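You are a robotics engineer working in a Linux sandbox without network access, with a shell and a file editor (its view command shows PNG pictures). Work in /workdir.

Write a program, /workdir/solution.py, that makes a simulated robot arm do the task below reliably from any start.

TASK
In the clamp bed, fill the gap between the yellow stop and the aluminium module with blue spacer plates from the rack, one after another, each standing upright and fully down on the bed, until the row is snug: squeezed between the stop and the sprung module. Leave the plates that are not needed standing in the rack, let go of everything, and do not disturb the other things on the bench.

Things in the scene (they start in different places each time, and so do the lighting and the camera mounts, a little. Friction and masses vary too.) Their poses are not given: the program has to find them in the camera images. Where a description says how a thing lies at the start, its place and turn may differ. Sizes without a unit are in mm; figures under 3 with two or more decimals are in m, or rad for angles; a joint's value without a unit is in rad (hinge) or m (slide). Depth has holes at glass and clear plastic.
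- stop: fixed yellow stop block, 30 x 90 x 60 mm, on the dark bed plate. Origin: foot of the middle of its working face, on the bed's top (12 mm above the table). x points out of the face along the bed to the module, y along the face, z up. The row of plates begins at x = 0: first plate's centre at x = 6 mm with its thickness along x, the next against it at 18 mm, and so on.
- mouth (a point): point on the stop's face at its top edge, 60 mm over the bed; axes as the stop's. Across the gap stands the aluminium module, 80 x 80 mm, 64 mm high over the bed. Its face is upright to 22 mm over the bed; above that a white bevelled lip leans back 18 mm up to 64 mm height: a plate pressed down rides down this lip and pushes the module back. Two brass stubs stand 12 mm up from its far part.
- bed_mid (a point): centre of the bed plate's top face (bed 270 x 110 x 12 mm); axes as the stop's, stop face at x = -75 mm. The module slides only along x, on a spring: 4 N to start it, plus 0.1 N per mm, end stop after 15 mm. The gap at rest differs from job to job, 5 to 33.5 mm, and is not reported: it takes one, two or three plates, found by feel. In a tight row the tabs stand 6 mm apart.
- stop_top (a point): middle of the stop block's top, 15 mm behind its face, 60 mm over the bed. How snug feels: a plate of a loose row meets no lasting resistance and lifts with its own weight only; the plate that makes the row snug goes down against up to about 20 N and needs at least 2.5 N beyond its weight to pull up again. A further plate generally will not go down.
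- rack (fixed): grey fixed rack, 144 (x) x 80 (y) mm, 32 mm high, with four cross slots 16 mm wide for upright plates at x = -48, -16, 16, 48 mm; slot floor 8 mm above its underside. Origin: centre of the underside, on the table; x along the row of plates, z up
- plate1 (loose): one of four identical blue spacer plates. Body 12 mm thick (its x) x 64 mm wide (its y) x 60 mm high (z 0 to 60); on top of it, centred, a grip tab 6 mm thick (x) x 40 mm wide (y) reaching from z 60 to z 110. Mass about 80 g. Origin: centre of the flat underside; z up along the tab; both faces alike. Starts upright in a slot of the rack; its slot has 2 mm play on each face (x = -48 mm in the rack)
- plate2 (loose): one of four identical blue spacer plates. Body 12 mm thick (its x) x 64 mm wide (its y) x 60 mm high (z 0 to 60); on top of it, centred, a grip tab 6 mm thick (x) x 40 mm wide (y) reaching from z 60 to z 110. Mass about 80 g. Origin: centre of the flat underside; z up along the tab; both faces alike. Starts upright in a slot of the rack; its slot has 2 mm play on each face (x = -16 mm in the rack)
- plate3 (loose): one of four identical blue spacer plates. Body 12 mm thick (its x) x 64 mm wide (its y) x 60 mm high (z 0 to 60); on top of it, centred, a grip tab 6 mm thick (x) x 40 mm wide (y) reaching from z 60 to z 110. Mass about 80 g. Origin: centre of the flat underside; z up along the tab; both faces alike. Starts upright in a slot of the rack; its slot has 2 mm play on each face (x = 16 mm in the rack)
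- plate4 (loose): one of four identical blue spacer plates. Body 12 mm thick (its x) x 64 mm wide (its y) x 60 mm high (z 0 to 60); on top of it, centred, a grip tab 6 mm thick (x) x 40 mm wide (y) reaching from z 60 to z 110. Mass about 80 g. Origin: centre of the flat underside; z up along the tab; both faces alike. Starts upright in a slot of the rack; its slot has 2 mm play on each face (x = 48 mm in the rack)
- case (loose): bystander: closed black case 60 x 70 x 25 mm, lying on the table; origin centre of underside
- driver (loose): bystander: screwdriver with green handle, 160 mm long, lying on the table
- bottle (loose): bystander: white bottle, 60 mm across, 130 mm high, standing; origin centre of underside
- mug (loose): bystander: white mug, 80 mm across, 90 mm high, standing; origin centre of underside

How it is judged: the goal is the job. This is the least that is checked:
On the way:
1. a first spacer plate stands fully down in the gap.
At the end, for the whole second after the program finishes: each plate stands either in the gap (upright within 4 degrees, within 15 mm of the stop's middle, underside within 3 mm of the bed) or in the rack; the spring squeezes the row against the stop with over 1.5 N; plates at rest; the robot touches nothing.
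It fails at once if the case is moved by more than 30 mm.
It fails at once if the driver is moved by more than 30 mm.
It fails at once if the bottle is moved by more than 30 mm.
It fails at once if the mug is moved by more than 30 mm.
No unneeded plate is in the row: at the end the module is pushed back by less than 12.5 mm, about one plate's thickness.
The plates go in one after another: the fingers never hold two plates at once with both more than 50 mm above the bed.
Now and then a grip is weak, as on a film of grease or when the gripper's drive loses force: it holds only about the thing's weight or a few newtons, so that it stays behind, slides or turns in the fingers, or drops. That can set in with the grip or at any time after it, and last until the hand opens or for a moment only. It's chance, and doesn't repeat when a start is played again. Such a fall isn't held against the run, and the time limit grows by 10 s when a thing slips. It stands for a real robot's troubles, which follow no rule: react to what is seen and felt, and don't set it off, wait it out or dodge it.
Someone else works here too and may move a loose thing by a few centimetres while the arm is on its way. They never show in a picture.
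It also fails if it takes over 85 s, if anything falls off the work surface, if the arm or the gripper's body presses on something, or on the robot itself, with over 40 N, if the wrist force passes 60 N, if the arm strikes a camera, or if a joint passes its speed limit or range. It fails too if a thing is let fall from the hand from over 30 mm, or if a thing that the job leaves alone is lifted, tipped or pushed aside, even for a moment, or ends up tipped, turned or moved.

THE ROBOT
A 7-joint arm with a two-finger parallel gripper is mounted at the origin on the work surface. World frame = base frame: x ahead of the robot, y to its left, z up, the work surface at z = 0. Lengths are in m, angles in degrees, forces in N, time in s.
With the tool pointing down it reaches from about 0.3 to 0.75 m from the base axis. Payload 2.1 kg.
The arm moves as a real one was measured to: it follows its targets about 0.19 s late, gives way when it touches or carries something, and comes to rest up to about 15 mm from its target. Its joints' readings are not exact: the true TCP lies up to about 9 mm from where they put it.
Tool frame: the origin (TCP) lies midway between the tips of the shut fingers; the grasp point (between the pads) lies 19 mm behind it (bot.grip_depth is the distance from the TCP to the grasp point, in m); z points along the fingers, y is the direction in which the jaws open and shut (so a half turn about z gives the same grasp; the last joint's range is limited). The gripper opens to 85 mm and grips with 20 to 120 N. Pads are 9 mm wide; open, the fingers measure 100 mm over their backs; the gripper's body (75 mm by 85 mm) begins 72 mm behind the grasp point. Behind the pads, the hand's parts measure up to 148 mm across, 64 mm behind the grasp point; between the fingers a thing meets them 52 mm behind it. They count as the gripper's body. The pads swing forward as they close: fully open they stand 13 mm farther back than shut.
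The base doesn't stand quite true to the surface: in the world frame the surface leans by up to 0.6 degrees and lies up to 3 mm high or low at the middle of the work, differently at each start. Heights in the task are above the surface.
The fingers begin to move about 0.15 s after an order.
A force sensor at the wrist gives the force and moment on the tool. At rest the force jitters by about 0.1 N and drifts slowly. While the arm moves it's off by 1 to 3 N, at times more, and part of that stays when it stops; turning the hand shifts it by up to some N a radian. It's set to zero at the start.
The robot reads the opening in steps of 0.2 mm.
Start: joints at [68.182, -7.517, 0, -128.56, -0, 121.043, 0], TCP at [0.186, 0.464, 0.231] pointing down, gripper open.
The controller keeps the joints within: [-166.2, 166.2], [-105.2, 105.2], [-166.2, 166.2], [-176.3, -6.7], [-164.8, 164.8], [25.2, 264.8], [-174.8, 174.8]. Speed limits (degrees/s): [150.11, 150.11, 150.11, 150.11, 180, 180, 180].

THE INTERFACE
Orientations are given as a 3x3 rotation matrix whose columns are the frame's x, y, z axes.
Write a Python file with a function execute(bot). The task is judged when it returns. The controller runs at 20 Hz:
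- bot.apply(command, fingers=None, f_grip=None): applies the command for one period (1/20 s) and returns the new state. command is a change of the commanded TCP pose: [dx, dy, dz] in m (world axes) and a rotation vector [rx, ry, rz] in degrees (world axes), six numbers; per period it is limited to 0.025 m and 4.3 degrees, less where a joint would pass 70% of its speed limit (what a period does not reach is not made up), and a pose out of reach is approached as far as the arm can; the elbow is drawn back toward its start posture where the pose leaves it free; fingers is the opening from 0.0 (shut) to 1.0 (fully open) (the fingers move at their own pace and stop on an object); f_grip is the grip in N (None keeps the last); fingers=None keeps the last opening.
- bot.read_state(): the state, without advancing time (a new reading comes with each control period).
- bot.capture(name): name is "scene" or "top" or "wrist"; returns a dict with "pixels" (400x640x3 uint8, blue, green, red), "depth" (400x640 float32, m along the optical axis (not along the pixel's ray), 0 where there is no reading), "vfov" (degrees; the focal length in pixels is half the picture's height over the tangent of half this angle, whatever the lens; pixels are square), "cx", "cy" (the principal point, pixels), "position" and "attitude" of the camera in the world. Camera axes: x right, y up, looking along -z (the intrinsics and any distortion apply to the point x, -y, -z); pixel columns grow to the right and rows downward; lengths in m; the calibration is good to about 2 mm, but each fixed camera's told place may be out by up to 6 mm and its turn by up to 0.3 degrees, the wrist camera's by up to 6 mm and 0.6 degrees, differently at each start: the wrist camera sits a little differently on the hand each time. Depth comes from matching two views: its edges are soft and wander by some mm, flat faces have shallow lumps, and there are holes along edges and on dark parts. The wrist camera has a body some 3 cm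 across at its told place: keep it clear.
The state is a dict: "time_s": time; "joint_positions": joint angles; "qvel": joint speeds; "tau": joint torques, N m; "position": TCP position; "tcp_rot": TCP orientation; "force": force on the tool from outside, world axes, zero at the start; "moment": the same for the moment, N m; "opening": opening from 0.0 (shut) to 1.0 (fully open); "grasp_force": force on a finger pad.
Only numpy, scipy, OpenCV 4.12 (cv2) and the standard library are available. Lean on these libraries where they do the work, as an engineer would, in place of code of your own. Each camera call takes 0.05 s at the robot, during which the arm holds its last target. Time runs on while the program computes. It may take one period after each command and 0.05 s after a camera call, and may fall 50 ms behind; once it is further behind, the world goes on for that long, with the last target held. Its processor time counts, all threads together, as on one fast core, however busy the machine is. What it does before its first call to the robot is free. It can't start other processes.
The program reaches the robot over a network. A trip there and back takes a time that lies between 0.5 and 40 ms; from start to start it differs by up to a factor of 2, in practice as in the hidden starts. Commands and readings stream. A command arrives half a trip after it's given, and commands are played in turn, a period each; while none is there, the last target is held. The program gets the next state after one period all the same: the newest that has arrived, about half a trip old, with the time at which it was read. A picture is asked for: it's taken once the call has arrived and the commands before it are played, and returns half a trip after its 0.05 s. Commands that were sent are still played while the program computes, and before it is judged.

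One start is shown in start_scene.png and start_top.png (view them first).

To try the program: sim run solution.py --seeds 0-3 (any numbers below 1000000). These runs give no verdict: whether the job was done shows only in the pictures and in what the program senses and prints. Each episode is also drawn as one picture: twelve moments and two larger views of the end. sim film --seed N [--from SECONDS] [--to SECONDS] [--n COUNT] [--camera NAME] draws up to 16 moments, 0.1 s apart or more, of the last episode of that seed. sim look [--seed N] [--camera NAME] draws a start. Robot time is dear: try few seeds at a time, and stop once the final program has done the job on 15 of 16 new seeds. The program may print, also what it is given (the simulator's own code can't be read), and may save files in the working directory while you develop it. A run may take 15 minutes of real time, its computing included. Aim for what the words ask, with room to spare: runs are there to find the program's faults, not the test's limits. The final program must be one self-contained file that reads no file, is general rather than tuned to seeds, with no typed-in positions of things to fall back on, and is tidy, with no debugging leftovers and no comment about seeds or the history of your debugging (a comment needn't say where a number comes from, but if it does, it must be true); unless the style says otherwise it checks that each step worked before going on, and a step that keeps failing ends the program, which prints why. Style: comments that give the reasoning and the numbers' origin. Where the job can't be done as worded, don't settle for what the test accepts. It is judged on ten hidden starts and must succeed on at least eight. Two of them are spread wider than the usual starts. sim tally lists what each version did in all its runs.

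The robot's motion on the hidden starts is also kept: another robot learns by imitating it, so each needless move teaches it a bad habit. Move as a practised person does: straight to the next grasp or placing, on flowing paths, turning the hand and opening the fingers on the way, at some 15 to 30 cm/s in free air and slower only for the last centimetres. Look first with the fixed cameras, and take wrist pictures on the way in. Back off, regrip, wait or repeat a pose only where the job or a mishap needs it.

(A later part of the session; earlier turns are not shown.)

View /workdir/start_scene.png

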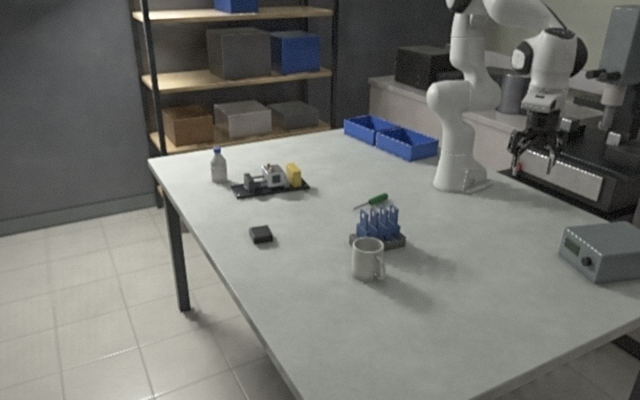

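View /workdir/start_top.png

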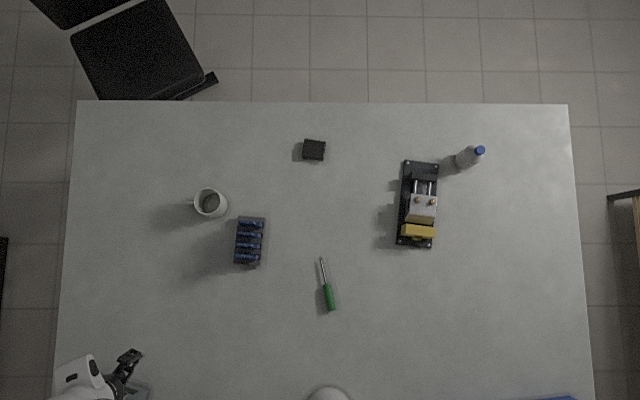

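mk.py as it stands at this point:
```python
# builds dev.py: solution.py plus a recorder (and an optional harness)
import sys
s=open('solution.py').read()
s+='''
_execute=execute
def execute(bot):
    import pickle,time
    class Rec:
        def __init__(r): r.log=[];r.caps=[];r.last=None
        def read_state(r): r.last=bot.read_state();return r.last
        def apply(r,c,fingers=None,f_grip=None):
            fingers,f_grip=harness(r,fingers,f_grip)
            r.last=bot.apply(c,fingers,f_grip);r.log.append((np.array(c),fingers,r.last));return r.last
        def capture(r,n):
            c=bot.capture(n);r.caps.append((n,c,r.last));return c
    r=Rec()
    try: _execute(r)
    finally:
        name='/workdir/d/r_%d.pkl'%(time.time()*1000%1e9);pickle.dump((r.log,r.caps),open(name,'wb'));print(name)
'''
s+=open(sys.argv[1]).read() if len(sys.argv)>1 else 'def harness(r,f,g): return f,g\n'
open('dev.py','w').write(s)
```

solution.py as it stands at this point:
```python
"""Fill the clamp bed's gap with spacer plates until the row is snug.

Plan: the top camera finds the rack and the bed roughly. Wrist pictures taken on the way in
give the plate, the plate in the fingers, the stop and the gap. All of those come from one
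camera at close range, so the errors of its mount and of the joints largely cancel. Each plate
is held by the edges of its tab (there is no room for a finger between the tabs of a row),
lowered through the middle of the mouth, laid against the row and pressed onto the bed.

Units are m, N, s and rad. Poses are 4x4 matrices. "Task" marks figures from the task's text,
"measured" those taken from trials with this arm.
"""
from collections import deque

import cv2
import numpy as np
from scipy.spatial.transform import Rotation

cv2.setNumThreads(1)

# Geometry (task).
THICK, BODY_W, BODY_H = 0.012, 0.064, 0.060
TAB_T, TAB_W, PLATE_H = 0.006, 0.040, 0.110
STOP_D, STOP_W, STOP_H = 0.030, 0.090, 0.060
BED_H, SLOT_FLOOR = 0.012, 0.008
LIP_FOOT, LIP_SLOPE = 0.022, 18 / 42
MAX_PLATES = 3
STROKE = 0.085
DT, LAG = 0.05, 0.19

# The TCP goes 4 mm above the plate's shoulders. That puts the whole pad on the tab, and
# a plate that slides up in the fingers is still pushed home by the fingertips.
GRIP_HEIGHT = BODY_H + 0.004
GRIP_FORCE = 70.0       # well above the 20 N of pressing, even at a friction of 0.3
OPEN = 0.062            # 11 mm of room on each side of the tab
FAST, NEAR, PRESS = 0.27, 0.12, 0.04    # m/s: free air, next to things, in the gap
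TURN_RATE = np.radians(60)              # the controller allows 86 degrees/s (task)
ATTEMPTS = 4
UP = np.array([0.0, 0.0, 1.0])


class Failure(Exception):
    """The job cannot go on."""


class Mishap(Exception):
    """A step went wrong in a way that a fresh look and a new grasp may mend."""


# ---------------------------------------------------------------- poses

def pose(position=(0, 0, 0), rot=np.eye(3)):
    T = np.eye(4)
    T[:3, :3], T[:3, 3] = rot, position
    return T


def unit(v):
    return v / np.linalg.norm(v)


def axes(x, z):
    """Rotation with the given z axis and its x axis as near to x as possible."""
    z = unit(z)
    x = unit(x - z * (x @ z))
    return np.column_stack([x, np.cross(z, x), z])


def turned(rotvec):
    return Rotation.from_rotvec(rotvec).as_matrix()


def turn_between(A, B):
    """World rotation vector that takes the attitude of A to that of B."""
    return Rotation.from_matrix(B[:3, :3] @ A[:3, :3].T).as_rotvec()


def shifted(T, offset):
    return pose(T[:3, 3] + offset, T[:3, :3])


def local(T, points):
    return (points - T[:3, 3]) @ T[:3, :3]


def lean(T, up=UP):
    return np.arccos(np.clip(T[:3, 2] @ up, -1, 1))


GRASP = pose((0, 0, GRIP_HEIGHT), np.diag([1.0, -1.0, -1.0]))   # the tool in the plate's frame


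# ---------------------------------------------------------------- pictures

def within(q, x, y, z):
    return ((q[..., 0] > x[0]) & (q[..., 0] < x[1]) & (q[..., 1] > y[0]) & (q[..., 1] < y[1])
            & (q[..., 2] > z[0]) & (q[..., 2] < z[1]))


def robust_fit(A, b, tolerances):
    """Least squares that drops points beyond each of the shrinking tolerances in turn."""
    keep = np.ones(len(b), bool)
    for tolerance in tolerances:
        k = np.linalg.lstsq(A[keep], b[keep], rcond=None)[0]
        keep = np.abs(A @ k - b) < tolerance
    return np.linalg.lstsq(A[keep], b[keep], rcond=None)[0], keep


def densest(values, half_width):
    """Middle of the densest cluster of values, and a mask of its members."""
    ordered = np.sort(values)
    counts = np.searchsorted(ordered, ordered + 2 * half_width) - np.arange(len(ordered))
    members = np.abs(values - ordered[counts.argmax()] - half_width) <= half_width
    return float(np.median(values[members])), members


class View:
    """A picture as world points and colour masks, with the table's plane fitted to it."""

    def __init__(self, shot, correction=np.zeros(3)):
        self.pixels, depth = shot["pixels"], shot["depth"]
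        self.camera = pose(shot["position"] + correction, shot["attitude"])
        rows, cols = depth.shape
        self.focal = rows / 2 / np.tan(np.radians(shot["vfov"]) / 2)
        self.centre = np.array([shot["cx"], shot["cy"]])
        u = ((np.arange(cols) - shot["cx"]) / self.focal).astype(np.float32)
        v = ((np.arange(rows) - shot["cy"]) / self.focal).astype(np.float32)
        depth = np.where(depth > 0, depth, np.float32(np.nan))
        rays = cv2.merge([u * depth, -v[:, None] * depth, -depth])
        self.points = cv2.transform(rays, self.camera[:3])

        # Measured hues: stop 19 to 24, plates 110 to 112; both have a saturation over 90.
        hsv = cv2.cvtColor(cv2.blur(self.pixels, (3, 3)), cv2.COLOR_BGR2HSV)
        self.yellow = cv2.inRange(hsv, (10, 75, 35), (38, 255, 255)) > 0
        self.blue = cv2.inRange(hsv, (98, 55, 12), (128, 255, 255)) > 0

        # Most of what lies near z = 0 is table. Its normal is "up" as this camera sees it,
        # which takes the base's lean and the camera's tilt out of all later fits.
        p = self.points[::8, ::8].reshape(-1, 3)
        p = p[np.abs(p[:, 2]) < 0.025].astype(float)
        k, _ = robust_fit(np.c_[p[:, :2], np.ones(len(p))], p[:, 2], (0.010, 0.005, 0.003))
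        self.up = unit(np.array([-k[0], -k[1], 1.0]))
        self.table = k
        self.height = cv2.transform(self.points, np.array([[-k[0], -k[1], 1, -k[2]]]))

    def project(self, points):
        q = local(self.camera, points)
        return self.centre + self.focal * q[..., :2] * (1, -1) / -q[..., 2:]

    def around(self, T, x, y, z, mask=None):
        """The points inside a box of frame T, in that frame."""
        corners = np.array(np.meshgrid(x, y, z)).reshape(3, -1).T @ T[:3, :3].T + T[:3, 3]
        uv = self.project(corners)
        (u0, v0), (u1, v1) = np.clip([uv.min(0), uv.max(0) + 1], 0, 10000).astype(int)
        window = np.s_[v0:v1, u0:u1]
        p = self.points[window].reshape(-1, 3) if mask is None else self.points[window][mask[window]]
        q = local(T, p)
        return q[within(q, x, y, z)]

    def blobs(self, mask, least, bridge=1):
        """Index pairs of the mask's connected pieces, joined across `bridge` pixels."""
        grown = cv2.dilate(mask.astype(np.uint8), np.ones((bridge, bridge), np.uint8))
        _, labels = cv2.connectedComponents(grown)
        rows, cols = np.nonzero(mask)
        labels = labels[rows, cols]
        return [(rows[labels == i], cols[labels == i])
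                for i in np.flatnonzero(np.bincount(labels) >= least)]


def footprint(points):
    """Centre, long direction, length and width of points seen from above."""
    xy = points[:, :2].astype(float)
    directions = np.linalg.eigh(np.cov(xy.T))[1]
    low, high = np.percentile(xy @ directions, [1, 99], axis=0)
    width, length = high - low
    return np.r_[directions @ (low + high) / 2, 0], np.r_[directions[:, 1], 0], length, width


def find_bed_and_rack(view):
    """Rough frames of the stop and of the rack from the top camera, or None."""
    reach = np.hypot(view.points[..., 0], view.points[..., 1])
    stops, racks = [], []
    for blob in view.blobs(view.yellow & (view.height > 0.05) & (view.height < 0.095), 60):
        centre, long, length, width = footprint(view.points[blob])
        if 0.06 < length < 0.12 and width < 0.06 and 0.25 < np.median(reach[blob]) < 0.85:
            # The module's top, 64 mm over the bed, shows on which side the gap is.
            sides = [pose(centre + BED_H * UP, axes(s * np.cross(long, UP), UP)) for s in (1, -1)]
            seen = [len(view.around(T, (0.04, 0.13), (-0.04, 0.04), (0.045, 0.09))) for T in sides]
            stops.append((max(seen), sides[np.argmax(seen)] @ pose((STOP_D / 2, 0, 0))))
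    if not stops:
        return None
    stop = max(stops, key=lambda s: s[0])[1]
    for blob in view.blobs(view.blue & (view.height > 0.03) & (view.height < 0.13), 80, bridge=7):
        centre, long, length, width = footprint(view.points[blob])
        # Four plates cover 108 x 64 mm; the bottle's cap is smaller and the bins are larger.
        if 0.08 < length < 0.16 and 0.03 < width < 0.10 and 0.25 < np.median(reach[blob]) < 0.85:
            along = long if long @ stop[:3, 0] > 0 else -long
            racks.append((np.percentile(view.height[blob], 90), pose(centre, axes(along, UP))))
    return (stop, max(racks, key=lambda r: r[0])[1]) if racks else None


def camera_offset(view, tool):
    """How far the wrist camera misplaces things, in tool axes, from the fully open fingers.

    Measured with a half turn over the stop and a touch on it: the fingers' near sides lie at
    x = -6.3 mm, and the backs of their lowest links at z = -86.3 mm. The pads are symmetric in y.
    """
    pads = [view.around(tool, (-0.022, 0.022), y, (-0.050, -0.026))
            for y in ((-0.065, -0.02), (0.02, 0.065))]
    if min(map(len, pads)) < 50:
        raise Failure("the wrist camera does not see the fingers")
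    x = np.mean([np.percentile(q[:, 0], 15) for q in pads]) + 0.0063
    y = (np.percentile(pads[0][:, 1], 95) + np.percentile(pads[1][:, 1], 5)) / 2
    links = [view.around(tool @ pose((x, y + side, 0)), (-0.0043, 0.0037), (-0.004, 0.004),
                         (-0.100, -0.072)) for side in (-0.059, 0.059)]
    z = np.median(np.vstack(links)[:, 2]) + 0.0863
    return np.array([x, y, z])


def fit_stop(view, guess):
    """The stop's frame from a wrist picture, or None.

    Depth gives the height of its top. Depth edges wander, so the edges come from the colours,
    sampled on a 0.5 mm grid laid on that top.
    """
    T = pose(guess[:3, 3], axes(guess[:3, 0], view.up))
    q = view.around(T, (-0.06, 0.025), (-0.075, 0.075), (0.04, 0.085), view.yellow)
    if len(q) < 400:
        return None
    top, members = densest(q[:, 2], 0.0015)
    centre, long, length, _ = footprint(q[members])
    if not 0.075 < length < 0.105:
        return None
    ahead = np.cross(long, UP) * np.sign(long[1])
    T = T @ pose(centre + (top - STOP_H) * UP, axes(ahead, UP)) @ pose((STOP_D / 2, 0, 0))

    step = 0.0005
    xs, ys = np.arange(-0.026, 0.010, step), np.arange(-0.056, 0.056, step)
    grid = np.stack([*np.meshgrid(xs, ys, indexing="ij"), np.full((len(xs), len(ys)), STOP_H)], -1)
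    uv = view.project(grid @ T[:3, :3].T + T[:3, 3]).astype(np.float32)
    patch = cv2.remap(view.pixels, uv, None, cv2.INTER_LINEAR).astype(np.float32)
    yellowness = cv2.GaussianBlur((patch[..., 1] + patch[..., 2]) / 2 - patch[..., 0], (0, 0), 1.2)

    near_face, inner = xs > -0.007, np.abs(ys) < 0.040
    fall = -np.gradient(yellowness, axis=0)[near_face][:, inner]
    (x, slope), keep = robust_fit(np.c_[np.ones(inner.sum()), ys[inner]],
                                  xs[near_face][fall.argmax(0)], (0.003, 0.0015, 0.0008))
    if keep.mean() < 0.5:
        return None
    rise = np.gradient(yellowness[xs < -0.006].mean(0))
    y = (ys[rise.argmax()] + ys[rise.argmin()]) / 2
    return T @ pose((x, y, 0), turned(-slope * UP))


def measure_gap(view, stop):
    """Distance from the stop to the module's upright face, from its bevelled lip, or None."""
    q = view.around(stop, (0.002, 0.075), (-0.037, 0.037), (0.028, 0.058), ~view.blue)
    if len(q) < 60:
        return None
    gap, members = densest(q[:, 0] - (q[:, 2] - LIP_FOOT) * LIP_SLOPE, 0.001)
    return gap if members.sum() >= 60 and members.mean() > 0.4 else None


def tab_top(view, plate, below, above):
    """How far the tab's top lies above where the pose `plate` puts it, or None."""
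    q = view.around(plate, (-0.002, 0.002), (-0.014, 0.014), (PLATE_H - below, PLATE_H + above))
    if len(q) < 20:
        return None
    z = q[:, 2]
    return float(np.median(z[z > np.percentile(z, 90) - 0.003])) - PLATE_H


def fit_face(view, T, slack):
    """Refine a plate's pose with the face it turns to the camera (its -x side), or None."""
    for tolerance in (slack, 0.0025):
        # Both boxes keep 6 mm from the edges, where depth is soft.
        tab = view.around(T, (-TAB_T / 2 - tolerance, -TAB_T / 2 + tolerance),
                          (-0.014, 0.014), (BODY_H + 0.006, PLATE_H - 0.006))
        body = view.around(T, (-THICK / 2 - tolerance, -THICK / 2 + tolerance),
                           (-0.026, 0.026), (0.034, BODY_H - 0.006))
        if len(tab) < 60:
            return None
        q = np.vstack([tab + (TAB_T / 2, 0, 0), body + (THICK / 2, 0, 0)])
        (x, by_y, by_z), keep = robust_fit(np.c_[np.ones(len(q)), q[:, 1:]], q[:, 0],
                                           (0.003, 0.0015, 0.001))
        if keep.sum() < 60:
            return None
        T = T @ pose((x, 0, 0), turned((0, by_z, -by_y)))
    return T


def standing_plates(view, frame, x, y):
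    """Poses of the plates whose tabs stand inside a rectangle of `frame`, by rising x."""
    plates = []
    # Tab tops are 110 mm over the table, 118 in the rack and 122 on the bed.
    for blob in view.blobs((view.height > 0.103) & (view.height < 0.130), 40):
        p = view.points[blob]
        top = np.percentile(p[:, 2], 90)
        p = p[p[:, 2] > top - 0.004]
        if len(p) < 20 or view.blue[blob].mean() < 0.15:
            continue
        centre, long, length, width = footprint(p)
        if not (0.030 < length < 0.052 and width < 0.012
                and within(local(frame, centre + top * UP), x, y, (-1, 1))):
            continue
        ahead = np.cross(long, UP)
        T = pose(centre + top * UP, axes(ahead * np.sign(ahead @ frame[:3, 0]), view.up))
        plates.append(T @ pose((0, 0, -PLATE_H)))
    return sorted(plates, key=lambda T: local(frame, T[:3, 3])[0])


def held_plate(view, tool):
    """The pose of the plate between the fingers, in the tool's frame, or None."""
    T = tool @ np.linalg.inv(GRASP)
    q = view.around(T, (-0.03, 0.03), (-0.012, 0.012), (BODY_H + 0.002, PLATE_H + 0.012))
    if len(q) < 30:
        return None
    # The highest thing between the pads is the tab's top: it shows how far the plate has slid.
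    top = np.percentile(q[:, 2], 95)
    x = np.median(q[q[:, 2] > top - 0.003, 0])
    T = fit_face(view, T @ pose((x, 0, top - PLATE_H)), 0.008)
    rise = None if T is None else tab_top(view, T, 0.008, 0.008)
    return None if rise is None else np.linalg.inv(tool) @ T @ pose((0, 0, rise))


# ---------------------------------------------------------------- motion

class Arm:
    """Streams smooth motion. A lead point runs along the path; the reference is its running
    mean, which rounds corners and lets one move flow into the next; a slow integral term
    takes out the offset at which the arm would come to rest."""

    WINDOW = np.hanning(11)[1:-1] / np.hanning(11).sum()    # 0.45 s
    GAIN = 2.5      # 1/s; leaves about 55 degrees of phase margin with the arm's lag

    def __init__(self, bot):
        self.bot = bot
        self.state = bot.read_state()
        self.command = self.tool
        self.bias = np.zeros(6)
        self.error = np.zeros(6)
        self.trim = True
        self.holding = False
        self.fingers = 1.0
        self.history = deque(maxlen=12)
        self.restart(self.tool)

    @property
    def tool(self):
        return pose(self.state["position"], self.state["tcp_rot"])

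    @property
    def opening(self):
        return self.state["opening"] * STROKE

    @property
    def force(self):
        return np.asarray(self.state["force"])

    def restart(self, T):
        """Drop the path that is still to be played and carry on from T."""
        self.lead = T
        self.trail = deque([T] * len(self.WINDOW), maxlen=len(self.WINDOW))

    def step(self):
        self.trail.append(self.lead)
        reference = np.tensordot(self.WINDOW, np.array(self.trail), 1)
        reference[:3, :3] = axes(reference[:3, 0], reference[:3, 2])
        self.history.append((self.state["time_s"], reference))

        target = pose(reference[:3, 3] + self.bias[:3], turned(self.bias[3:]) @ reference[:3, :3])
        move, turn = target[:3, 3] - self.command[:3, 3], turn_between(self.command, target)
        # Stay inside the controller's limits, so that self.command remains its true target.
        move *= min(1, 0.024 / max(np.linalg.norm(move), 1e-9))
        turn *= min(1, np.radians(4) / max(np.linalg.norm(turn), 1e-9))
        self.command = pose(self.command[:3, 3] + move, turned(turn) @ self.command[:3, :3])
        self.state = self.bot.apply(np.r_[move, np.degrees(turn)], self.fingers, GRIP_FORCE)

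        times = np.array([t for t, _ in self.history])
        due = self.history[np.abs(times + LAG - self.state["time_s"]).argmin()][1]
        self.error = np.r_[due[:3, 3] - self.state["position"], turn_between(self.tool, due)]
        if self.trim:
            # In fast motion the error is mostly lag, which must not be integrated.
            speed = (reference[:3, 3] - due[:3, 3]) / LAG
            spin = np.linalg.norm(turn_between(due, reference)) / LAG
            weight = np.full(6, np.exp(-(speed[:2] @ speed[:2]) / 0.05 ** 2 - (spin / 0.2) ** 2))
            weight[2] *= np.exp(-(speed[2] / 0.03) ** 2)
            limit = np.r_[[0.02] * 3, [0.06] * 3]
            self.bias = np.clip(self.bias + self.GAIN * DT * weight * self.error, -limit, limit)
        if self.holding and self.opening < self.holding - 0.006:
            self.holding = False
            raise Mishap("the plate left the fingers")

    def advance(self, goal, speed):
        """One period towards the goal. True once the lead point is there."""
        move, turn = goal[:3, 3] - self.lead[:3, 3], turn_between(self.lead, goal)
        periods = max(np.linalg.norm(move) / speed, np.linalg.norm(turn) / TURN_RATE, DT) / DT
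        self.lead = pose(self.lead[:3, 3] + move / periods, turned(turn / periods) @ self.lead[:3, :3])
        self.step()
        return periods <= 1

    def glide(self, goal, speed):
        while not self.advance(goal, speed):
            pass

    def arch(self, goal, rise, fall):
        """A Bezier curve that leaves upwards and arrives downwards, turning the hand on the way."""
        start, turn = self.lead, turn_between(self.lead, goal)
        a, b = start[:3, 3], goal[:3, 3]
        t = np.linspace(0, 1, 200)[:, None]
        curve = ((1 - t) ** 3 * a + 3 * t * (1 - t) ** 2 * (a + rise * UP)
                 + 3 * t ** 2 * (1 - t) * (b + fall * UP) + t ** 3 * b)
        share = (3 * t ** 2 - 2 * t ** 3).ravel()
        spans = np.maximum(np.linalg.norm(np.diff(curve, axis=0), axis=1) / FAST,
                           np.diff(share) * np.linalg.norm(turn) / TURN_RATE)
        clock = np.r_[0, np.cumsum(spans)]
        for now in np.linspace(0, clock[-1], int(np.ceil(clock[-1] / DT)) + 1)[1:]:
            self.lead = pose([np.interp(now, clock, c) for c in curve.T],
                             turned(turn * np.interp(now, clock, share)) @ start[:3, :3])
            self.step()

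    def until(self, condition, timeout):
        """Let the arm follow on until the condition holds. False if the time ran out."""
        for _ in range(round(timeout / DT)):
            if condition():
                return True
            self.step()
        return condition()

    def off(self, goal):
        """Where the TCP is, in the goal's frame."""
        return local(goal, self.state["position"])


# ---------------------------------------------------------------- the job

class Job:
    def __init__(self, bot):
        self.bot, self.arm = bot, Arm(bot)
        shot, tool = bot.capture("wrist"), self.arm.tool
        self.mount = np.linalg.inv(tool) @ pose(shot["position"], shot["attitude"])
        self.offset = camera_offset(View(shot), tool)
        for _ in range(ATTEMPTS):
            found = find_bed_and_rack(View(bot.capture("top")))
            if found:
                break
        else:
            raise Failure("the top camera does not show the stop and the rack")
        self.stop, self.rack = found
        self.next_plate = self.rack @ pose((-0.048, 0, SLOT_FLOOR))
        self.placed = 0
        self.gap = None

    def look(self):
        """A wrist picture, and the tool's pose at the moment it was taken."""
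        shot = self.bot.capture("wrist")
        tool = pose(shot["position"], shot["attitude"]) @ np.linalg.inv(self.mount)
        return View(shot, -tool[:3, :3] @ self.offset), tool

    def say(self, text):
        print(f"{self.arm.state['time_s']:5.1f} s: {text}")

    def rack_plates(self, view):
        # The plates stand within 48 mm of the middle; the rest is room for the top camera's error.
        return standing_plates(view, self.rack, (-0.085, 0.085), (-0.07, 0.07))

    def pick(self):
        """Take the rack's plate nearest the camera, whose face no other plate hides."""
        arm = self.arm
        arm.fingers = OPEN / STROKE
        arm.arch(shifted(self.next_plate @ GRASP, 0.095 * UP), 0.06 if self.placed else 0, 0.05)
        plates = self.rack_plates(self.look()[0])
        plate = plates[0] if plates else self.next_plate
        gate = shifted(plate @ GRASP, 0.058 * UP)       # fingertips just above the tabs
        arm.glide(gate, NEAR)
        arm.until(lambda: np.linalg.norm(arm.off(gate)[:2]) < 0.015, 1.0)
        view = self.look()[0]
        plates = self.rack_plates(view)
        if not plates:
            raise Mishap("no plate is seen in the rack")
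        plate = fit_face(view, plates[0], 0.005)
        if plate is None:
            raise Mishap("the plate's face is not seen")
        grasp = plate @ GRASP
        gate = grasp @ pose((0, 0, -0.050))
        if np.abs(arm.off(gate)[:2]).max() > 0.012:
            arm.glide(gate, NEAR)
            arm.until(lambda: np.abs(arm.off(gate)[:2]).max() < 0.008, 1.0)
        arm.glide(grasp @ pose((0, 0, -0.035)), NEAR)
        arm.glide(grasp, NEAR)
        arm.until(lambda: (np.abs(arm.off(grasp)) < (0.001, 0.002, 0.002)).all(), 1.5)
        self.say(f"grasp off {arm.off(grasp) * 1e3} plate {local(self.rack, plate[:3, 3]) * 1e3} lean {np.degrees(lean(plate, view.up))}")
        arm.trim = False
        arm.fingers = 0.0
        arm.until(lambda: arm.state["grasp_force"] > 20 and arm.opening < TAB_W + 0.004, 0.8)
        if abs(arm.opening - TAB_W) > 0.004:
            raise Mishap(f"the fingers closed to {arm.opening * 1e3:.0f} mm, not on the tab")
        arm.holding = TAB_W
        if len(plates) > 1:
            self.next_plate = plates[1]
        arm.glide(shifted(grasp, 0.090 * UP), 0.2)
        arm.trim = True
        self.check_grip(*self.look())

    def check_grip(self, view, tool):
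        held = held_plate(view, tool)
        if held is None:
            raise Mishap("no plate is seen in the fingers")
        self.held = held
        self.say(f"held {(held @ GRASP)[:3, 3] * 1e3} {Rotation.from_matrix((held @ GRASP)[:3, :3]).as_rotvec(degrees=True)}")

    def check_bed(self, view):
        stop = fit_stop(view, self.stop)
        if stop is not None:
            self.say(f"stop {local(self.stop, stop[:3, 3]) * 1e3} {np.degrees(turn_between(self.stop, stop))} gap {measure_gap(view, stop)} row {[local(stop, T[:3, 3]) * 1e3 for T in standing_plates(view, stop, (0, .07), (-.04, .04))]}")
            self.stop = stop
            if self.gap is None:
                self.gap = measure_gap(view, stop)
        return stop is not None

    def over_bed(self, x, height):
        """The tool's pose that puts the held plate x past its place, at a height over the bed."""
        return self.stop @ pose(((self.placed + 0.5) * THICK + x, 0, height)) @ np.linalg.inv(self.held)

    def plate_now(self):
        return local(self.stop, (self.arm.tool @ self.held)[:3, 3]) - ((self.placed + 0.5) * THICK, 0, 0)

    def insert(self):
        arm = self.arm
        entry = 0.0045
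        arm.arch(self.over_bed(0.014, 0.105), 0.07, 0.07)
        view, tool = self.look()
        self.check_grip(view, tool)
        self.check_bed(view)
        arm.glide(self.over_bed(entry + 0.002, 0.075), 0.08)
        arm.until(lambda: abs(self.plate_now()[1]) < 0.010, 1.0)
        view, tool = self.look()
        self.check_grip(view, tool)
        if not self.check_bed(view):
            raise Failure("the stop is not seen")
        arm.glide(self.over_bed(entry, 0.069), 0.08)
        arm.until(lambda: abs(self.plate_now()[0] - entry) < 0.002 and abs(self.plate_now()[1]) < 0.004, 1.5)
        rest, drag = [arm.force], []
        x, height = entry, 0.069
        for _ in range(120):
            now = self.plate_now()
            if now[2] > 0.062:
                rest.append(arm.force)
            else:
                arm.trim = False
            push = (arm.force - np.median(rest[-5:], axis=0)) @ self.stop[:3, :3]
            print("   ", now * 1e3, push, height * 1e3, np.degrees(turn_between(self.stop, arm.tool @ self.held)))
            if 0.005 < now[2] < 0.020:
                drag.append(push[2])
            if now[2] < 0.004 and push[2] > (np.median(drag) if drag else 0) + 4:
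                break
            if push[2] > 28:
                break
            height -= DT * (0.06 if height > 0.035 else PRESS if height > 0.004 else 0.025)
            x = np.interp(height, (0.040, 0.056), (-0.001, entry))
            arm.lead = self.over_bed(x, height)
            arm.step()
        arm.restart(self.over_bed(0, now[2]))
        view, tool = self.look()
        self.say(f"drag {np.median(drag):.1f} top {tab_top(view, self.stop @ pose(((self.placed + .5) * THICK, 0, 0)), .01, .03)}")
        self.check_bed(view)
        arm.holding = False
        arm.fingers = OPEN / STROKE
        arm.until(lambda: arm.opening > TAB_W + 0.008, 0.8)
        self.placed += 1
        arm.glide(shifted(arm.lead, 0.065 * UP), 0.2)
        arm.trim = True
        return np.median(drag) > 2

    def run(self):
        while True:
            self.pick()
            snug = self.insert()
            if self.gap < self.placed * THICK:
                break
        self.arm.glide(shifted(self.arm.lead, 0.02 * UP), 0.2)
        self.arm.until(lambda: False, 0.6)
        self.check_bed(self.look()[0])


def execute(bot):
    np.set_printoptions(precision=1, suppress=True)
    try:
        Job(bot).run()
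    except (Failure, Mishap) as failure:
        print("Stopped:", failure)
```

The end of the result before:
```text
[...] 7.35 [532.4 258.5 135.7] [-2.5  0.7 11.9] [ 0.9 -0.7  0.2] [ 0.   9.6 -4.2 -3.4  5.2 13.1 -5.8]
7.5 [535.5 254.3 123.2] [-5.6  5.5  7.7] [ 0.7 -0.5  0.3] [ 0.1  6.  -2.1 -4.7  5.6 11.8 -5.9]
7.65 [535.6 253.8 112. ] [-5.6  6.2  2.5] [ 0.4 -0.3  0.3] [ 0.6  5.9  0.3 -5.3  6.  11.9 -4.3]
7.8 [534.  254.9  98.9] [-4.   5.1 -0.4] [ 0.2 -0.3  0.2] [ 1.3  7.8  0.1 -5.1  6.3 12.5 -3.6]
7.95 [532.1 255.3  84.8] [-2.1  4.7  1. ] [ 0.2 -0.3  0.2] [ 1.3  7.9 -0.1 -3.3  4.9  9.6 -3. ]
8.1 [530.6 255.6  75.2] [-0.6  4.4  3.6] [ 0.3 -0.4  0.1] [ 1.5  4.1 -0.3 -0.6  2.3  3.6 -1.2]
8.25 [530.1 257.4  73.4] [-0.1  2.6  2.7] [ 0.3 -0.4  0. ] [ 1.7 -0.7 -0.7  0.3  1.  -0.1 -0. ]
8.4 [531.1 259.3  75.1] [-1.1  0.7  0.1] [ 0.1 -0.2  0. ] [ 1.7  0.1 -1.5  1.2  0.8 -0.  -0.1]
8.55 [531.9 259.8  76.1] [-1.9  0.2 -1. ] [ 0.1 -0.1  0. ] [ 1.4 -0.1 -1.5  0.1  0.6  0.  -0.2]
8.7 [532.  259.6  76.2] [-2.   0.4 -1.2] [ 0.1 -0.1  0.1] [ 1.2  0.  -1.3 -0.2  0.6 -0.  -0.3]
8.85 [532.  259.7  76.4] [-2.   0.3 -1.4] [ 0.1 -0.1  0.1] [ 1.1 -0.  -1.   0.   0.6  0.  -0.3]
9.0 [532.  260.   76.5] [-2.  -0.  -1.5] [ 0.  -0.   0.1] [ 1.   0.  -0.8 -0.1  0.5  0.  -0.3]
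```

```bash
cd /workdir; python3 - <<'E'
s=open('solution.py').read()
i=s.index("# ---------------------------------------------------------------- motion")
s=s[:i].replace("DT, LAG = 0.05, 0.19","DT = 0.05").replace("BODY_H + 0.004","BODY_H + 0.006").replace("goes 4 mm above","goes 6 mm above")+'''# ---------------------------------------------------------------- motion

class Arm:
    """Streams smooth motion. A lead point runs along the path; the reference is its running
    mean, which rounds corners and lets one move flow into the next; a slow integral term, the
    trim, takes out the offset at which the arm would otherwise come to rest."""

    WINDOW = np.hanning(11)[1:-1] / np.hanning(11).sum()    # 0.45 s
    GAIN = 2.0          # 1/s; more makes the trim hunt against the joints' friction
    CALM_AFTER = 0.55   # s; measured: after a fast move the arm is 10 mm off for about this long
    BRAKING = 0.3       # m/s2 at the end of a fast move, which keeps that error small

    def __init__(self, bot):
        self.bot = bot
        self.state = bot.read_state()
        self.command = self.tool
        self.model = [self.tool] * 4
        self.bias, self.error = np.zeros(6), np.zeros(6)
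        self.trim_from = np.inf
        self.holding = None     # the width of what is held
        self.fingers = STROKE
        self.restart(self.tool)

    @property
    def tool(self):
        return pose(self.state["position"], self.state["tcp_rot"])

    @property
    def opening(self):
        return self.state["opening"] * STROKE

    @property
    def force(self):
        return np.asarray(self.state["force"])

    @property
    def time(self):
        return self.state["time_s"]

    def trim(self, on, delay=0.0):
        """The trim must be off in contact, where it would wind up."""
        self.trim_from = self.time + delay if on else np.inf

    def restart(self, T):
        """Drop the path that is still to be played and carry on from T."""
        self.lead = T
        self.trail = deque([T] * len(self.WINDOW), maxlen=len(self.WINDOW))

    def step(self):
        self.trail.append(self.lead)
        reference = squared(np.tensordot(self.WINDOW, np.array(self.trail), 1))
        target = pose(reference[:3, 3] + self.bias[:3], turned(self.bias[3:]) @ reference[:3, :3])
        move, turn = target[:3, 3] - self.command[:3, 3], turn_between(self.command, target)
        # Stay inside the controller's limits, so that self.command remains its true target.
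        move *= min(1, 0.024 / max(np.linalg.norm(move), 1e-9))
        turn *= min(1, np.radians(4) / max(np.linalg.norm(turn), 1e-9))
        self.command = pose(self.command[:3, 3] + move, turned(turn) @ self.command[:3, :3])
        before = self.time
        self.state = self.bot.apply(np.r_[move, np.degrees(turn)], self.fingers / STROKE, GRIP_FORCE)

        # Four first-order lags, 0.21 s in all (measured), say where a true arm would be by now.
        for _ in range(int(np.clip(round((self.time - before) / DT), 1, 10))):
            due = reference
            for i, stage in enumerate(self.model):
                due = self.model[i] = stage + 0.49 * (due - stage)
        due = squared(due)
        self.error = np.r_[due[:3, 3] - self.state["position"], turn_between(self.tool, due)]
        if self.time >= self.trim_from:
            limit = np.repeat([0.018, 0.05], 3)     # the task's 15 mm, with a little to spare
            self.bias = np.clip(self.bias + self.GAIN * DT * self.error, -limit, limit)
        if self.holding and self.opening < self.holding - 0.006:
            self.holding = None
            raise Mishap("the plate left the fingers")

    def glide(self, goal, speed):
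        """Run the lead point straight to the goal. The arm gets there about 0.45 s later."""
        start, turn = self.lead, turn_between(self.lead, goal)
        move = goal[:3, 3] - start[:3, 3]
        periods = max(1, round(max(np.linalg.norm(move) / speed, np.linalg.norm(turn) / TURN_RATE) / DT))
        for share in np.arange(1, periods + 1) / periods:
            self.lead = pose(start[:3, 3] + share * move, turned(share * turn) @ start[:3, :3])
            self.step()

    def arch(self, goal, rise, fall, glance=None):
        """A Bezier curve that leaves upwards and arrives downwards, turning the hand on the way.

        `glance` is called once, 12 cm before the end, and returns a better goal.
        """
        self.trim(False)
        start, turn = self.lead, turn_between(self.lead, goal)
        a, b = start[:3, 3], goal[:3, 3]
        t = np.linspace(0, 1, 200)[:, None]
        curve = ((1 - t) ** 3 * a + 3 * t * (1 - t) ** 2 * (a + rise * UP)
                 + 3 * t ** 2 * (1 - t) * (b + fall * UP) + t ** 3 * b)
        shares = (3 * t ** 2 - 2 * t ** 3).ravel()
        lengths = np.linalg.norm(np.diff(curve, axis=0), axis=1)
        speeds = np.minimum(FAST, np.sqrt(NEAR ** 2 + 2 * self.BRAKING * np.cumsum(lengths[::-1])[::-1]))
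        spans = np.maximum(lengths / speeds, np.diff(shares) * np.linalg.norm(turn) / TURN_RATE)
        clock = np.r_[0, np.cumsum(spans)]
        change = np.zeros(3)
        for now in np.linspace(0, clock[-1], int(clock[-1] / DT) + 2)[1:]:
            share = np.interp(now, clock, shares)
            self.lead = pose([np.interp(now, clock, c) for c in curve.T] + share * change,
                             turned(share * turn) @ start[:3, :3])
            self.bias *= 0.95       # the offset found at one place is not the next one's
            self.step()
            if glance and np.linalg.norm((b - self.state["position"])[:2]) < 0.12:
                goal, glance = glance(), None
                change, turn = goal[:3, 3] - b, turn_between(start, goal)
        self.trim(True, self.CALM_AFTER)

    def until(self, condition, timeout):
        """Let the arm follow on until the condition holds. False if the time ran out."""
        for _ in range(round(timeout / DT)):
            if condition():
                return True
            self.step()
        return condition()

    def off(self, goal):
        """How far the TCP is from the goal, along each of the goal's axes."""
        return np.abs(local(goal, self.state["position"]))

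    def open(self, width):
        held, self.holding, self.fingers = self.opening, None, width
        if not self.until(lambda: self.opening > min(held + 0.008, width - 0.002), 1.0):
            raise Failure("the fingers do not open")

    def close_on(self, width):
        self.trim(False)
        self.fingers = 0.0
        # A weak grip shows little force, so the fingers' coming to rest is what counts.
        recent = deque([STROKE], maxlen=2)

        def stopped():
            recent.append(self.opening)
            return self.opening < width + 0.003 and abs(recent[0] - recent[1]) < 0.001

        self.until(stopped, 1.0)
        if abs(self.opening - width) > 0.004:   # measured: the pads give 2 mm at this force
            raise Mishap(f"the fingers closed to {self.opening * 1e3:.0f} mm, not on the plate")
        self.holding = width


# ---------------------------------------------------------------- the job

class Job:
    def __init__(self, bot):
        self.bot, self.arm = bot, Arm(bot)
        shot, tool = bot.capture("wrist"), self.arm.tool
        self.mount = np.linalg.inv(tool) @ pose(shot["position"], shot["attitude"])
        self.offset = camera_offset(View(shot), tool)
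        for _ in range(ATTEMPTS):
            found = find_bed_and_rack(View(bot.capture("top")))
            if found:
                break
        else:
            raise Failure("the top camera does not show the stop and the rack")
        self.stop, self.rack = found
        self.next_plate = self.rack @ pose((-0.048, 0, SLOT_FLOOR))
        self.placed = 0
        self.gaps = []

    def look(self):
        """A wrist picture, and the tool's pose at the moment it was taken."""
        shot = self.bot.capture("wrist")
        tool = pose(shot["position"], shot["attitude"]) @ np.linalg.inv(self.mount)
        return View(shot, -tool[:3, :3] @ self.offset), tool

    def say(self, text):
        print(f"{self.arm.time:5.1f} s: {text}")

    def rack_plates(self, view):
        # The plates stand within 48 mm of the middle; the rest is room for the top camera's error.
        return standing_plates(view, self.rack, (-0.085, 0.085), (-0.07, 0.07))

    def pick(self):
        """Take the rack's plate nearest the camera, whose face no other plate hides."""
        arm = self.arm

        def hover():
            return shifted(self.next_plate @ GRASP, 0.095 * UP)

        def glance():
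            plates = self.rack_plates(self.look()[0])
            if plates:
                self.next_plate = plates[0]
            return hover()

        arm.fingers = OPEN
        arm.arch(hover(), 0.06 if self.placed else 0, 0.05, None if self.placed else glance)
        gate = shifted(self.next_plate @ GRASP, 0.056 * UP)       # fingertips just above the tabs
        arm.glide(gate, NEAR)
        arm.until(lambda: arm.off(gate)[:2].max() < 0.012, 1.0)
        view = self.look()[0]
        plates = self.rack_plates(view)
        if not plates:
            raise Mishap("no plate is seen in the rack")
        plate = fit_face(view, plates[0], 0.005)
        if plate is None:
            raise Mishap("the plate's face is not seen")
        grasp = plate @ GRASP
        gate = grasp @ pose((0, 0, -0.052))
        self.say(f"gate off {arm.off(gate) * 1e3}")
        if arm.off(gate)[:2].max() > 0.010:
            arm.glide(gate, NEAR)
            arm.until(lambda: arm.off(gate)[:2].max() < 0.007, 1.0)
        arm.glide(grasp @ pose((0, 0, -0.040)), NEAR)
        arm.glide(grasp, NEAR)
        arm.until(lambda: (arm.off(grasp) < (0.002, 0.003, 0.005)).all(), 1.5)
        self.say(f"grasp off {local(grasp, arm.tool[:3, 3]) * 1e3} plate {local(self.rack, plate[:3, 3]) * 1e3} lean {np.degrees(lean(plate, view.up))} bias {arm.bias * 1e3}")
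        arm.close_on(TAB_W)
        if len(plates) > 1:
            self.next_plate = plates[1]
        arm.glide(shifted(grasp, 0.095 * UP), 0.2)
        self.check_grip(*self.look())

    def check_grip(self, view, tool):
        held = held_plate(view, tool)
        if held is None:
            raise Mishap("no plate is seen in the fingers")
        self.held = held
        self.say(f"held {(held @ GRASP)[:3, 3] * 1e3} {Rotation.from_matrix((held @ GRASP)[:3, :3]).as_rotvec(degrees=True)} grip {self.arm.state['grasp_force']:.0f}")

    def check_bed(self, view, adopt=True):
        stop = fit_stop(view, self.stop)
        if stop is not None:
            self.say(f"stop {local(self.stop, stop[:3, 3]) * 1e3} {np.degrees(turn_between(self.stop, stop))} gap {measure_gap(view, stop)}")
            if adopt:
                self.stop = stop
            if measure_gap(view, stop):
                self.gaps.append(measure_gap(view, stop))
        return stop is not None

    def over_bed(self, x, height):
        """The tool's pose that puts the held plate x past its place, at a height over the bed."""
        return self.stop @ pose(((self.placed + 0.5) * THICK + x, 0, height)) @ np.linalg.inv(self.held)

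    def plate_now(self):
        return local(self.stop, (self.arm.tool @ self.held)[:3, 3]) - ((self.placed + 0.5) * THICK, 0, 0)

    def insert(self):
        arm = self.arm
        entry = 0.0045

        def hover():
            return self.over_bed(0.018, 0.120) if self.placed else self.over_bed(0.010, 0.115)

        def glance():
            view, tool = self.look()
            self.check_grip(view, tool)
            self.check_bed(view, adopt=not self.placed)
            return hover()

        arm.arch(hover(), 0.07, 0.06, glance)
        arm.glide(self.over_bed(entry + 0.002, 0.080), 0.08)
        view, tool = self.look()
        self.check_grip(view, tool)
        if not self.check_bed(view):
            raise Failure("the stop is not seen")
        arm.glide(self.over_bed(entry, 0.071), 0.06)
        t0 = arm.time
        arm.until(lambda: abs(self.plate_now()[0] - entry - 0.001) < 0.003 and abs(self.plate_now()[1]) < 0.004, 1.5)
        self.say(f"waited {arm.time - t0:.2f}")
        rest, drag = [arm.force], []
        x, height = entry, 0.071
        for i in range(120):
            now = self.plate_now()
            if now[2] > 0.062:
                rest.append(arm.force)
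            elif now[2] < 0.05:
                arm.trim(False)
            push = (arm.force - np.median(rest[-5:], axis=0)) @ self.stop[:3, :3]
            if i % 2 == 0: print("   ", now * 1e3, push, round(height * 1e3), np.degrees(turn_between(self.stop, arm.tool @ self.held)))
            if 0.005 < now[2] < 0.020:
                drag.append(push[2])
            if now[2] < 0.004 and push[2] > (np.median(drag) if drag else 0) + 4:
                break
            if push[2] > 28:
                break
            height -= DT * (0.06 if height > 0.035 else PRESS if height > 0.008 else 0.03)
            x = np.interp(height, (0.040, 0.056), (-0.001, entry))
            arm.lead = self.over_bed(x, height)
            arm.step()
        arm.restart(self.over_bed(0, now[2]))
        view, tool = self.look()
        self.say(f"end {now * 1e3} {push} drag {np.median(drag):.1f} top {tab_top(view, self.stop @ pose(((self.placed + .5) * THICK, 0, 0)), .01, .03)}")
        arm.open(OPEN)
        self.placed += 1
        arm.glide(shifted(arm.lead, 0.065 * UP), 0.2)
        return np.median(drag) > 2

    def run(self):
        while True:
            self.pick()
            snug = self.insert()
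            if np.median(self.gaps) < self.placed * THICK:
                break
        self.arm.glide(shifted(self.arm.lead, 0.02 * UP), 0.2)
        self.arm.until(lambda: False, 0.6)
        self.check_bed(self.look()[0])


def execute(bot):
    np.set_printoptions(precision=1, suppress=True)
    try:
        Job(bot).run()
    except (Failure, Mishap) as failure:
        print("Stopped:", failure)
'''
s=s.replace('''def turned(rotvec):''','''def squared(T):
    """A mean of poses, made a proper pose again."""
    return pose(T[:3, 3], axes(T[:3, 0], T[:3, 2]))


def turned(rotvec):''')
open('solution.py','w').write(s)
E
python3 mk.py; sim run dev.py --seeds 0-1
```

```text
seed 0: ran (32.59 s)
  peaks (forces smoothed over 0.04 s; joint_speed as a share of its limit): {'wrist_N': 9.75, 'joint_speed': 0.27}
  printed:
      3.4 s: gate off [ 3.7 12.7 44. ]
      4.4 s: grasp off [-0.5 -0.4 -4.8] plate [-48.3  -8.9  12.4] lean 0.22844239806107602 bias [  3.3  -0.7  -1.    5.3 -12.4   9.6]
      5.2 s: held [-0.7  0.  -2.1] [-0.  -0.1  0.9] grip 70
      7.1 s: held [-0.5 -0.  -2.1] [-0.   0.2  0.7] grip 70
      7.1 s: stop [  6.  -13.7   6.4] [-0.2 -0.5 -0.7] gap 0.030965229048135055
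      7.8 s: held [-0.6 -0.  -2.1] [0.  0.1 0.9] grip 70
      7.8 s: stop [1.6 7.4 0.4] [ 0.1  0.  -0.2] gap None
      8.4 s: waited 0.35
        [ 3.4 -3.1 75. ] [0. 0. 0.] 71 [0.2 0.5 0.2]
        [ 3.  -1.1 72.1] [ 0.4  0.3 -0.2] 65 [0.1 0.4 0.2]
        [ 3.  -0.1 70.9] [-0.  -0.6  0. ] 59 [0.1 0.3 0.1]
        [ 3.6  0.3 70.7] [ 0.1 -0.1  0.6] 53 [0.  0.2 0.1]
        [ 4.6  0.5 70.1] [-0.  0.  0.] 47 [0. 0. 0.]
        [ 5.5  0.5 67.4] [-0.1 -0.4  0.1] 41 [ 0.  -0.1 -0. ]
        [ 5.5  0.3 62.1] [-0.1 -0.   0.5] 35 [ 0.  -0.1 -0.1]
        [ 4.3  0.  55. ] [0.5 0.5 0.2] 31 [-0.  -0.1 -0.1]
        [ 2.4 -0.1 47.4] [ 0.   0.5 -0.9] 27 [-0.  -0.  -0.1]
        [ 0.5 -0.  40.3] [ 0.2  0.7 -0.8] 23 [-0.1  0.1 -0. ]
        [-0.3  0.2 34.5] [-0.   0.7  0.4] 19 [-0.1  0.  -0. ]
        [-0.3  0.1 30.1] [ 0.5  0.5 -1.1] 15 [-0.1 -0.  -0. ]
        [-0.3 -0.1 26.2] [ 1.2  0.  -0.2] 11 [-0.1 -0.  -0. ]
        [-0.4 -0.3 22.4] [-0.   0.2 -0.4] 7 [-0.1 -0.  -0. ]
        [-0.4 -0.3 18.6] [0.1 0.5 0. ] 4 [-0.1 -0.  -0. ]
        [-0.4 -0.3 14.7] [-0.2  0.8 -0.8] 1 [-0.1 -0.  -0. ]
        [-0.4 -0.4 10.8] [-0.2  0.8 -0.6] -2 [-0.1 -0.  -0. ]
        [-0.5 -0.4  7. ] [ 0.   0.9 -0.9] -5 [-0.1 -0.  -0. ]
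        [-0.5 -0.5  3.6] [-0.7  0.6 -0.2] -8 [-0.1 -0.  -0. ]
        [-0.5 -0.5  0.4] [ 0.1  0.2 -0.8] -11 [-0.1 -0.  -0. ]
        [ 0.6 -0.3 -0.2] [-0.4  0.5  2. ] -14 [-0.1 -0.2 -0. ]
     10.5 s: end [ 0.9 -0.1 -0.2] [-0.4 -0.5  3.5] drag -0.6 top -0.0002473219561421186
     13.4 s: gate off [ 4.   9.6 48.3]
     14.4 s: grasp off [-1.  -0.5 -4.4] plate [-15.9 -13.5  12.6] lean 0.7712235306813896 bias [  3.3   0.1   0.3   7.5 -14.8   9.4]
     15.3 s: held [-0.8 -0.  -1. ] [-0.  -0.7 -0. ] grip 70
     17.1 s: held [-0.8 -0.  -0.9] [-0.  -0.6 -0.4] grip 70
     17.1 s: stop [ 0.5 -8.  -0.8] [-0.1 -0.1 -0.3] gap 0.029804400624674064
     17.8 s: held [-0.7 -0.  -0.9] [-0.  -0.4 -0.3] grip 70
     17.8 s: stop [ 1.8 -0.7 -0.2] [-0.  -0.  -0.8] gap None
     18.1 s: waited 0.00
        [ 4.1  0.2 94.6] [0. 0. 0.] 71 [0.5 1.1 1.2]
        [ 4.4  0.4 89.4] [-0.2 -0.1 -0.2] 65 [0.5 1.  1.1]
        [ 4.3  0.3 83.8] [-0.3 -0.7 -0.1] 59 [0.4 0.8 0.9]
        [ 3.9  0.1 77.7] [0.5 0.3 0.8] 53 [0.3 0.6 0.6]
        [ 3.6 -0.2 71.7] [-0.7 -0.2 -0.2] 47 [0.2 0.5 0.4]
        [ 3.6 -0.4 65.7] [-0.1  0.   0.3] 41 [0.1 0.3 0.2]
        [ 3.5 -0.5 59.8] [ 0.2  0.3 -0.8] 35 [0.  0.2 0.1]
        [ 2.9 -0.5 53.8] [ 0.8 -0.3  0.5] 31 [0.  0.1 0. ]
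        [ 1.7 -0.4 47.7] [ 0.1  0.5 -0.3] 27 [-0.   0.1 -0. ]
        [ 0.2 -0.2 41.8] [ 0.5  0.6 -0.4] 23 [-0.  0. -0.]
        [-0.6 -0.1 36.5] [ 0.6 -0.3  0. ] 19 [-0.1 -0.  -0. ]
        [-0.9 -0.2 32. ] [ 0.6 -0.5  0.2] 15 [-0.1 -0.  -0. ]
        [-0.7 -0.3 27.9] [-0.1 -0.3  0.2] 11 [-0.1 -0.1 -0. ]
        [-0.4 -0.4 24.2] [ 0.8 -0.3 -0.7] 7 [-0.1 -0.1 -0.1]
        [-0.2 -0.5 20.4] [-0.   0.2  0.2] 4 [-0.1 -0.1 -0.1]
        [-0.3 -0.6 16.4] [ 0.7 -0.2 -0.4] 1 [-0.1 -0.1 -0.1]
        [-0.3 -0.6 12.5] [0.5 0.4 0.1] -2 [-0.1 -0.1 -0.1]
        [-0.3 -0.7  8.7] [ 0.3 -0.4  0.1] -5 [-0.1 -0.1 -0.1]
        [-0.3 -0.8  5.3] [ 0.3 -0.5 -0.5] -8 [-0.1 -0.1 -0. ]
        [-0.3 -0.8  2.1] [ 0.6 -0.6  0.3] -11 [-0.2 -0.1 -0. ]
        [ 0.1 -0.8 -0.2] [ 0.4 -0.4  1.2] -14 [-0.2 -0.2 -0. ]
        [ 1.  -0.5 -0.2] [ 0.3 -0.7  3.9] -17 [-0.2 -0.3 -0. ]
     20.1 s: end [ 1.  -0.5 -0.2] [ 0.3 -0.7  3.9] drag -0.2 top -0.00018188113486027058
     23.0 s: gate off [ 5.8  8.1 48.4]
     24.0 s: grasp off [-0.7 -0.2 -4.3] plate [ 16.  -14.2  12.8] lean 0.6550039647402243 bias [  3.4   0.4   0.6   9.1 -15.5   9.4]
     24.8 s: held [-2.1 -0.  -0.4] [-0.  -2.3 -0.2] grip 23
     26.6 s: held [-3.4  0.   0.3] [-0.  -3.9  0.1] grip 24
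     26.6 s: stop [-2.  -8.3 -0.7] [-0.1 -0.   1.7] gap 0.03112989415583315
     27.4 s: held [-3.5  0.   0.3] [-0.  -4.1  0.2] grip 24
     27.4 s: stop [-0.  -0.5  0.1] [-0.1  0.  -0.8] gap 0.03067275373391918
     27.6 s: waited 0.00
        [ 5.7  0.4 94.3] [0. 0. 0.] 71 [0.6 1.4 1.3]
        [ 6.   0.2 89.1] [-0.2 -0.2 -0.5] 65 [0.6 1.2 1.2]
        [ 5.8 -0.1 83.6] [ 0.  -0.   0.4] 59 [0.5 1.  0.9]
        [ 5.  -0.3 77.6] [ 0.2 -0.9 -0. ] 53 [0.3 0.8 0.7]
        [ 4.1 -0.4 71.6] [-0.  -0.  -0.5] 47 [0.2 0.5 0.4]
        [ 3.6 -0.5 65.8] [-0.   0.1  0.8] 41 [0.1 0.3 0.2]
        [ 3.2 -0.6 59.9] [ 0.   0.2 -0.3] 35 [0.  0.2 0.1]
        [ 2.6 -0.6 54. ] [-0.8 -0.3 -0.4] 31 [-0.   0.1  0. ]
        [ 1.5 -0.6 47.9] [0.4 0.2 0.3] 27 [-0.  0. -0.]
        [ 0.4 -0.5 42. ] [-0.4 -0.9 -0.2] 23 [-0.1 -0.  -0. ]
        [-0.6 -0.4 36.8] [ 0.4 -0.   0.5] 19 [-0.1 -0.  -0. ]
        [-0.9 -0.1 32.8] [-0.2 -0.3  1.6] 15 [-0.  -0.1  0. ]
        [-0.3  0.1 30. ] [-0.6 -0.5  2.7] 11 [-0.  -0.2 -0. ]
        [ 0.9 -0.  28.2] [-0.6 -1.1  2.7] 7 [-0.  -0.3 -0. ]
        [ 1.3  0.1 26.5] [-0.8 -0.   5.2] 4 [-0.  -0.4 -0.1]
        [ 1.2  0.5 24.7] [-0.4 -0.8  5.5] 1 [-0.  -0.5 -0.1]
        [ 1.2  0.9 22.1] [-0.5 -0.9  5.6] -2 [ 0.  -0.6 -0.1]
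        [ 1.2  1.3 19. ] [-1.1 -0.7  5.9] -5 [ 0.  -0.6 -0.1]
        [ 0.9  1.3 15. ] [-0.8 -0.5  3.8] -8 [ 0.  -0.6 -0.1]
        [ 0.9  1.2 10. ] [-0.4  0.4  3. ] -11 [ 0.  -0.5 -0.1]
        [0.8 1.1 5.5] [-1.1 -0.2  2.9] -14 [ 0.  -0.5 -0.1]
        [0.7 1.1 1.8] [-1.  -0.2  2.8] -17 [ 0.  -0.4 -0.1]
        [ 0.7  1.1 -1.3] [-1.2  0.4  3.5] -20 [ 0.  -0.4 -0. ]
        [ 1.1  1.  -3.4] [-2.2 -0.5  5.6] -23 [-0.  -0.5 -0.1]
     29.9 s: end [ 1.3  1.  -3.4] [-2.4 -1.4  8.3] drag 3.8 top -0.0004758423957084701
     31.2 s: stop [-2.2  0.3  0.2] [-0.1  0.1  1.6] gap 0.035552297829137075
    /workdir/d/r_216060742.pkl
seed 1: ran (11.78 s)
  peaks (forces smoothed over 0.04 s; joint_speed as a share of its limit): {'wrist_N': 11.46, 'joint_speed': 0.23}
  printed:
      2.0 s: gate off [ 8.4  2.2 48.7]
      2.9 s: grasp off [-1.  -0.  -4.5] plate [-34.1 -12.7  12.4] lean 0.48159141888122925 bias [ 1.3  4.1  0.8 21.4 -0.9  1.8]
      3.8 s: held [-0.8  0.  -0.3] [-0.  -0.2  1.1] grip 70
      5.7 s: held [-0.8  0.  -0.2] [-0.  -0.2  1.5] grip 70
      5.7 s: stop [  6.6 -17.2   5.6] [-0.5 -0.2 -0.7] gap 0.006327029978900948
      6.5 s: held [-0.9  0.  -0.2] [-0.  -0.4  1. ] grip 70
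      6.5 s: stop [-4.2 -1.9 -1.2] [-0.2  0.1  0.2] gap 0.006370118495533395
      6.9 s: waited 0.20
        [ 6.9  3.4 82.4] [0. 0. 0.] 71 [-0.3  0.8 -0.2]
        [ 7.3  1.4 78.4] [ 0.4 -0.7  0.1] 65 [-0.2  0.6 -0.1]
        [ 6.7 -0.4 74.9] [-0.1  0.3  0.2] 59 [-0.2  0.5 -0.2]
        [ 6.  -1.4 72.4] [ 0.   0.  -0.1] 53 [-0.1  0.3 -0.2]
        [ 6.  -1.6 70.2] [-0.3 -0.7  0.4] 47 [ 0.   0.1 -0.2]
        [ 6.2 -1.1 66.9] [0. 0. 0.] 41 [ 0.1 -0.  -0.1]
        [ 6.1 -0.2 61.7] [-0.   0.4  0.1] 35 [ 0.2 -0.1 -0.1]
        [ 5.2  0.6 55.1] [-0.3  0.5 -0.9] 31 [ 0.3 -0.2 -0.1]
        [ 3.6  1.2 47.8] [0.4 0.3 0. ] 27 [ 0.4 -0.1 -0.1]
        [ 1.9  1.6 40.9] [-0.5  0.9  0.7] 23 [ 0.4 -0.1 -0.1]
        [ 0.4  1.9 35.1] [-0.8  0.8  4.3] 19 [ 0.5 -0.1 -0.1]
        [ 0.6  1.7 33.5] [-1.3  1.2  5. ] 15 [ 0.6 -0.2 -0. ]
        [ 0.7  1.7 32.9] [-1.3  0.7  5.1] 11 [ 0.7 -0.3 -0.1]
        [ 0.7  1.6 31.4] [-1.1  0.9  4.6] 7 [ 0.7 -0.4 -0.1]
        [ 0.8  1.7 28.8] [-2.   0.4  5.2] 4 [ 0.8 -0.5 -0.1]
        [ 0.9  1.7 25.3] [-1.3  0.3  6. ] 1 [ 0.8 -0.6 -0.1]
        [ 1.   1.9 21.3] [-1.9  0.5  5.5] -2 [ 0.9 -0.6 -0.2]
        [ 1.   2.2 16.6] [-0.4  0.5  2.2] -5 [ 0.9 -0.6 -0.1]
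        [ 1.   2.6 10.9] [-0.8  0.   2.1] -8 [ 0.9 -0.5 -0. ]
        [1.  2.9 6. ] [-0.8 -0.3  2.6] -11 [ 1.  -0.5  0. ]
        [1.  3.1 2.4] [-1.3  0.7  2.6] -14 [ 1.  -0.4  0.1]
        [ 1.   3.2 -0.3] [-0.9  0.2  2.4] -17 [ 1.  -0.4  0.1]
        [ 1.1  3.2 -1. ] [-3.4  2.6 10.5] -20 [ 1.1 -0.4  0.2]
      9.1 s: end [ 1.1  3.2 -1. ] [-3.4  2.6 10.5] drag 2.4 top -0.0010228557888491974
     10.4 s: stop [-0.5  0.1 -0.5] [-0.  0.  0.] gap 0.012532766757073856
    /workdir/d/r_216005348.pkl
seed 0 drawn, picture: /workdir/pics/film_12_0.png
seed 1 drawn, picture: /workdir/pics/film_12_1.png
2 run
```

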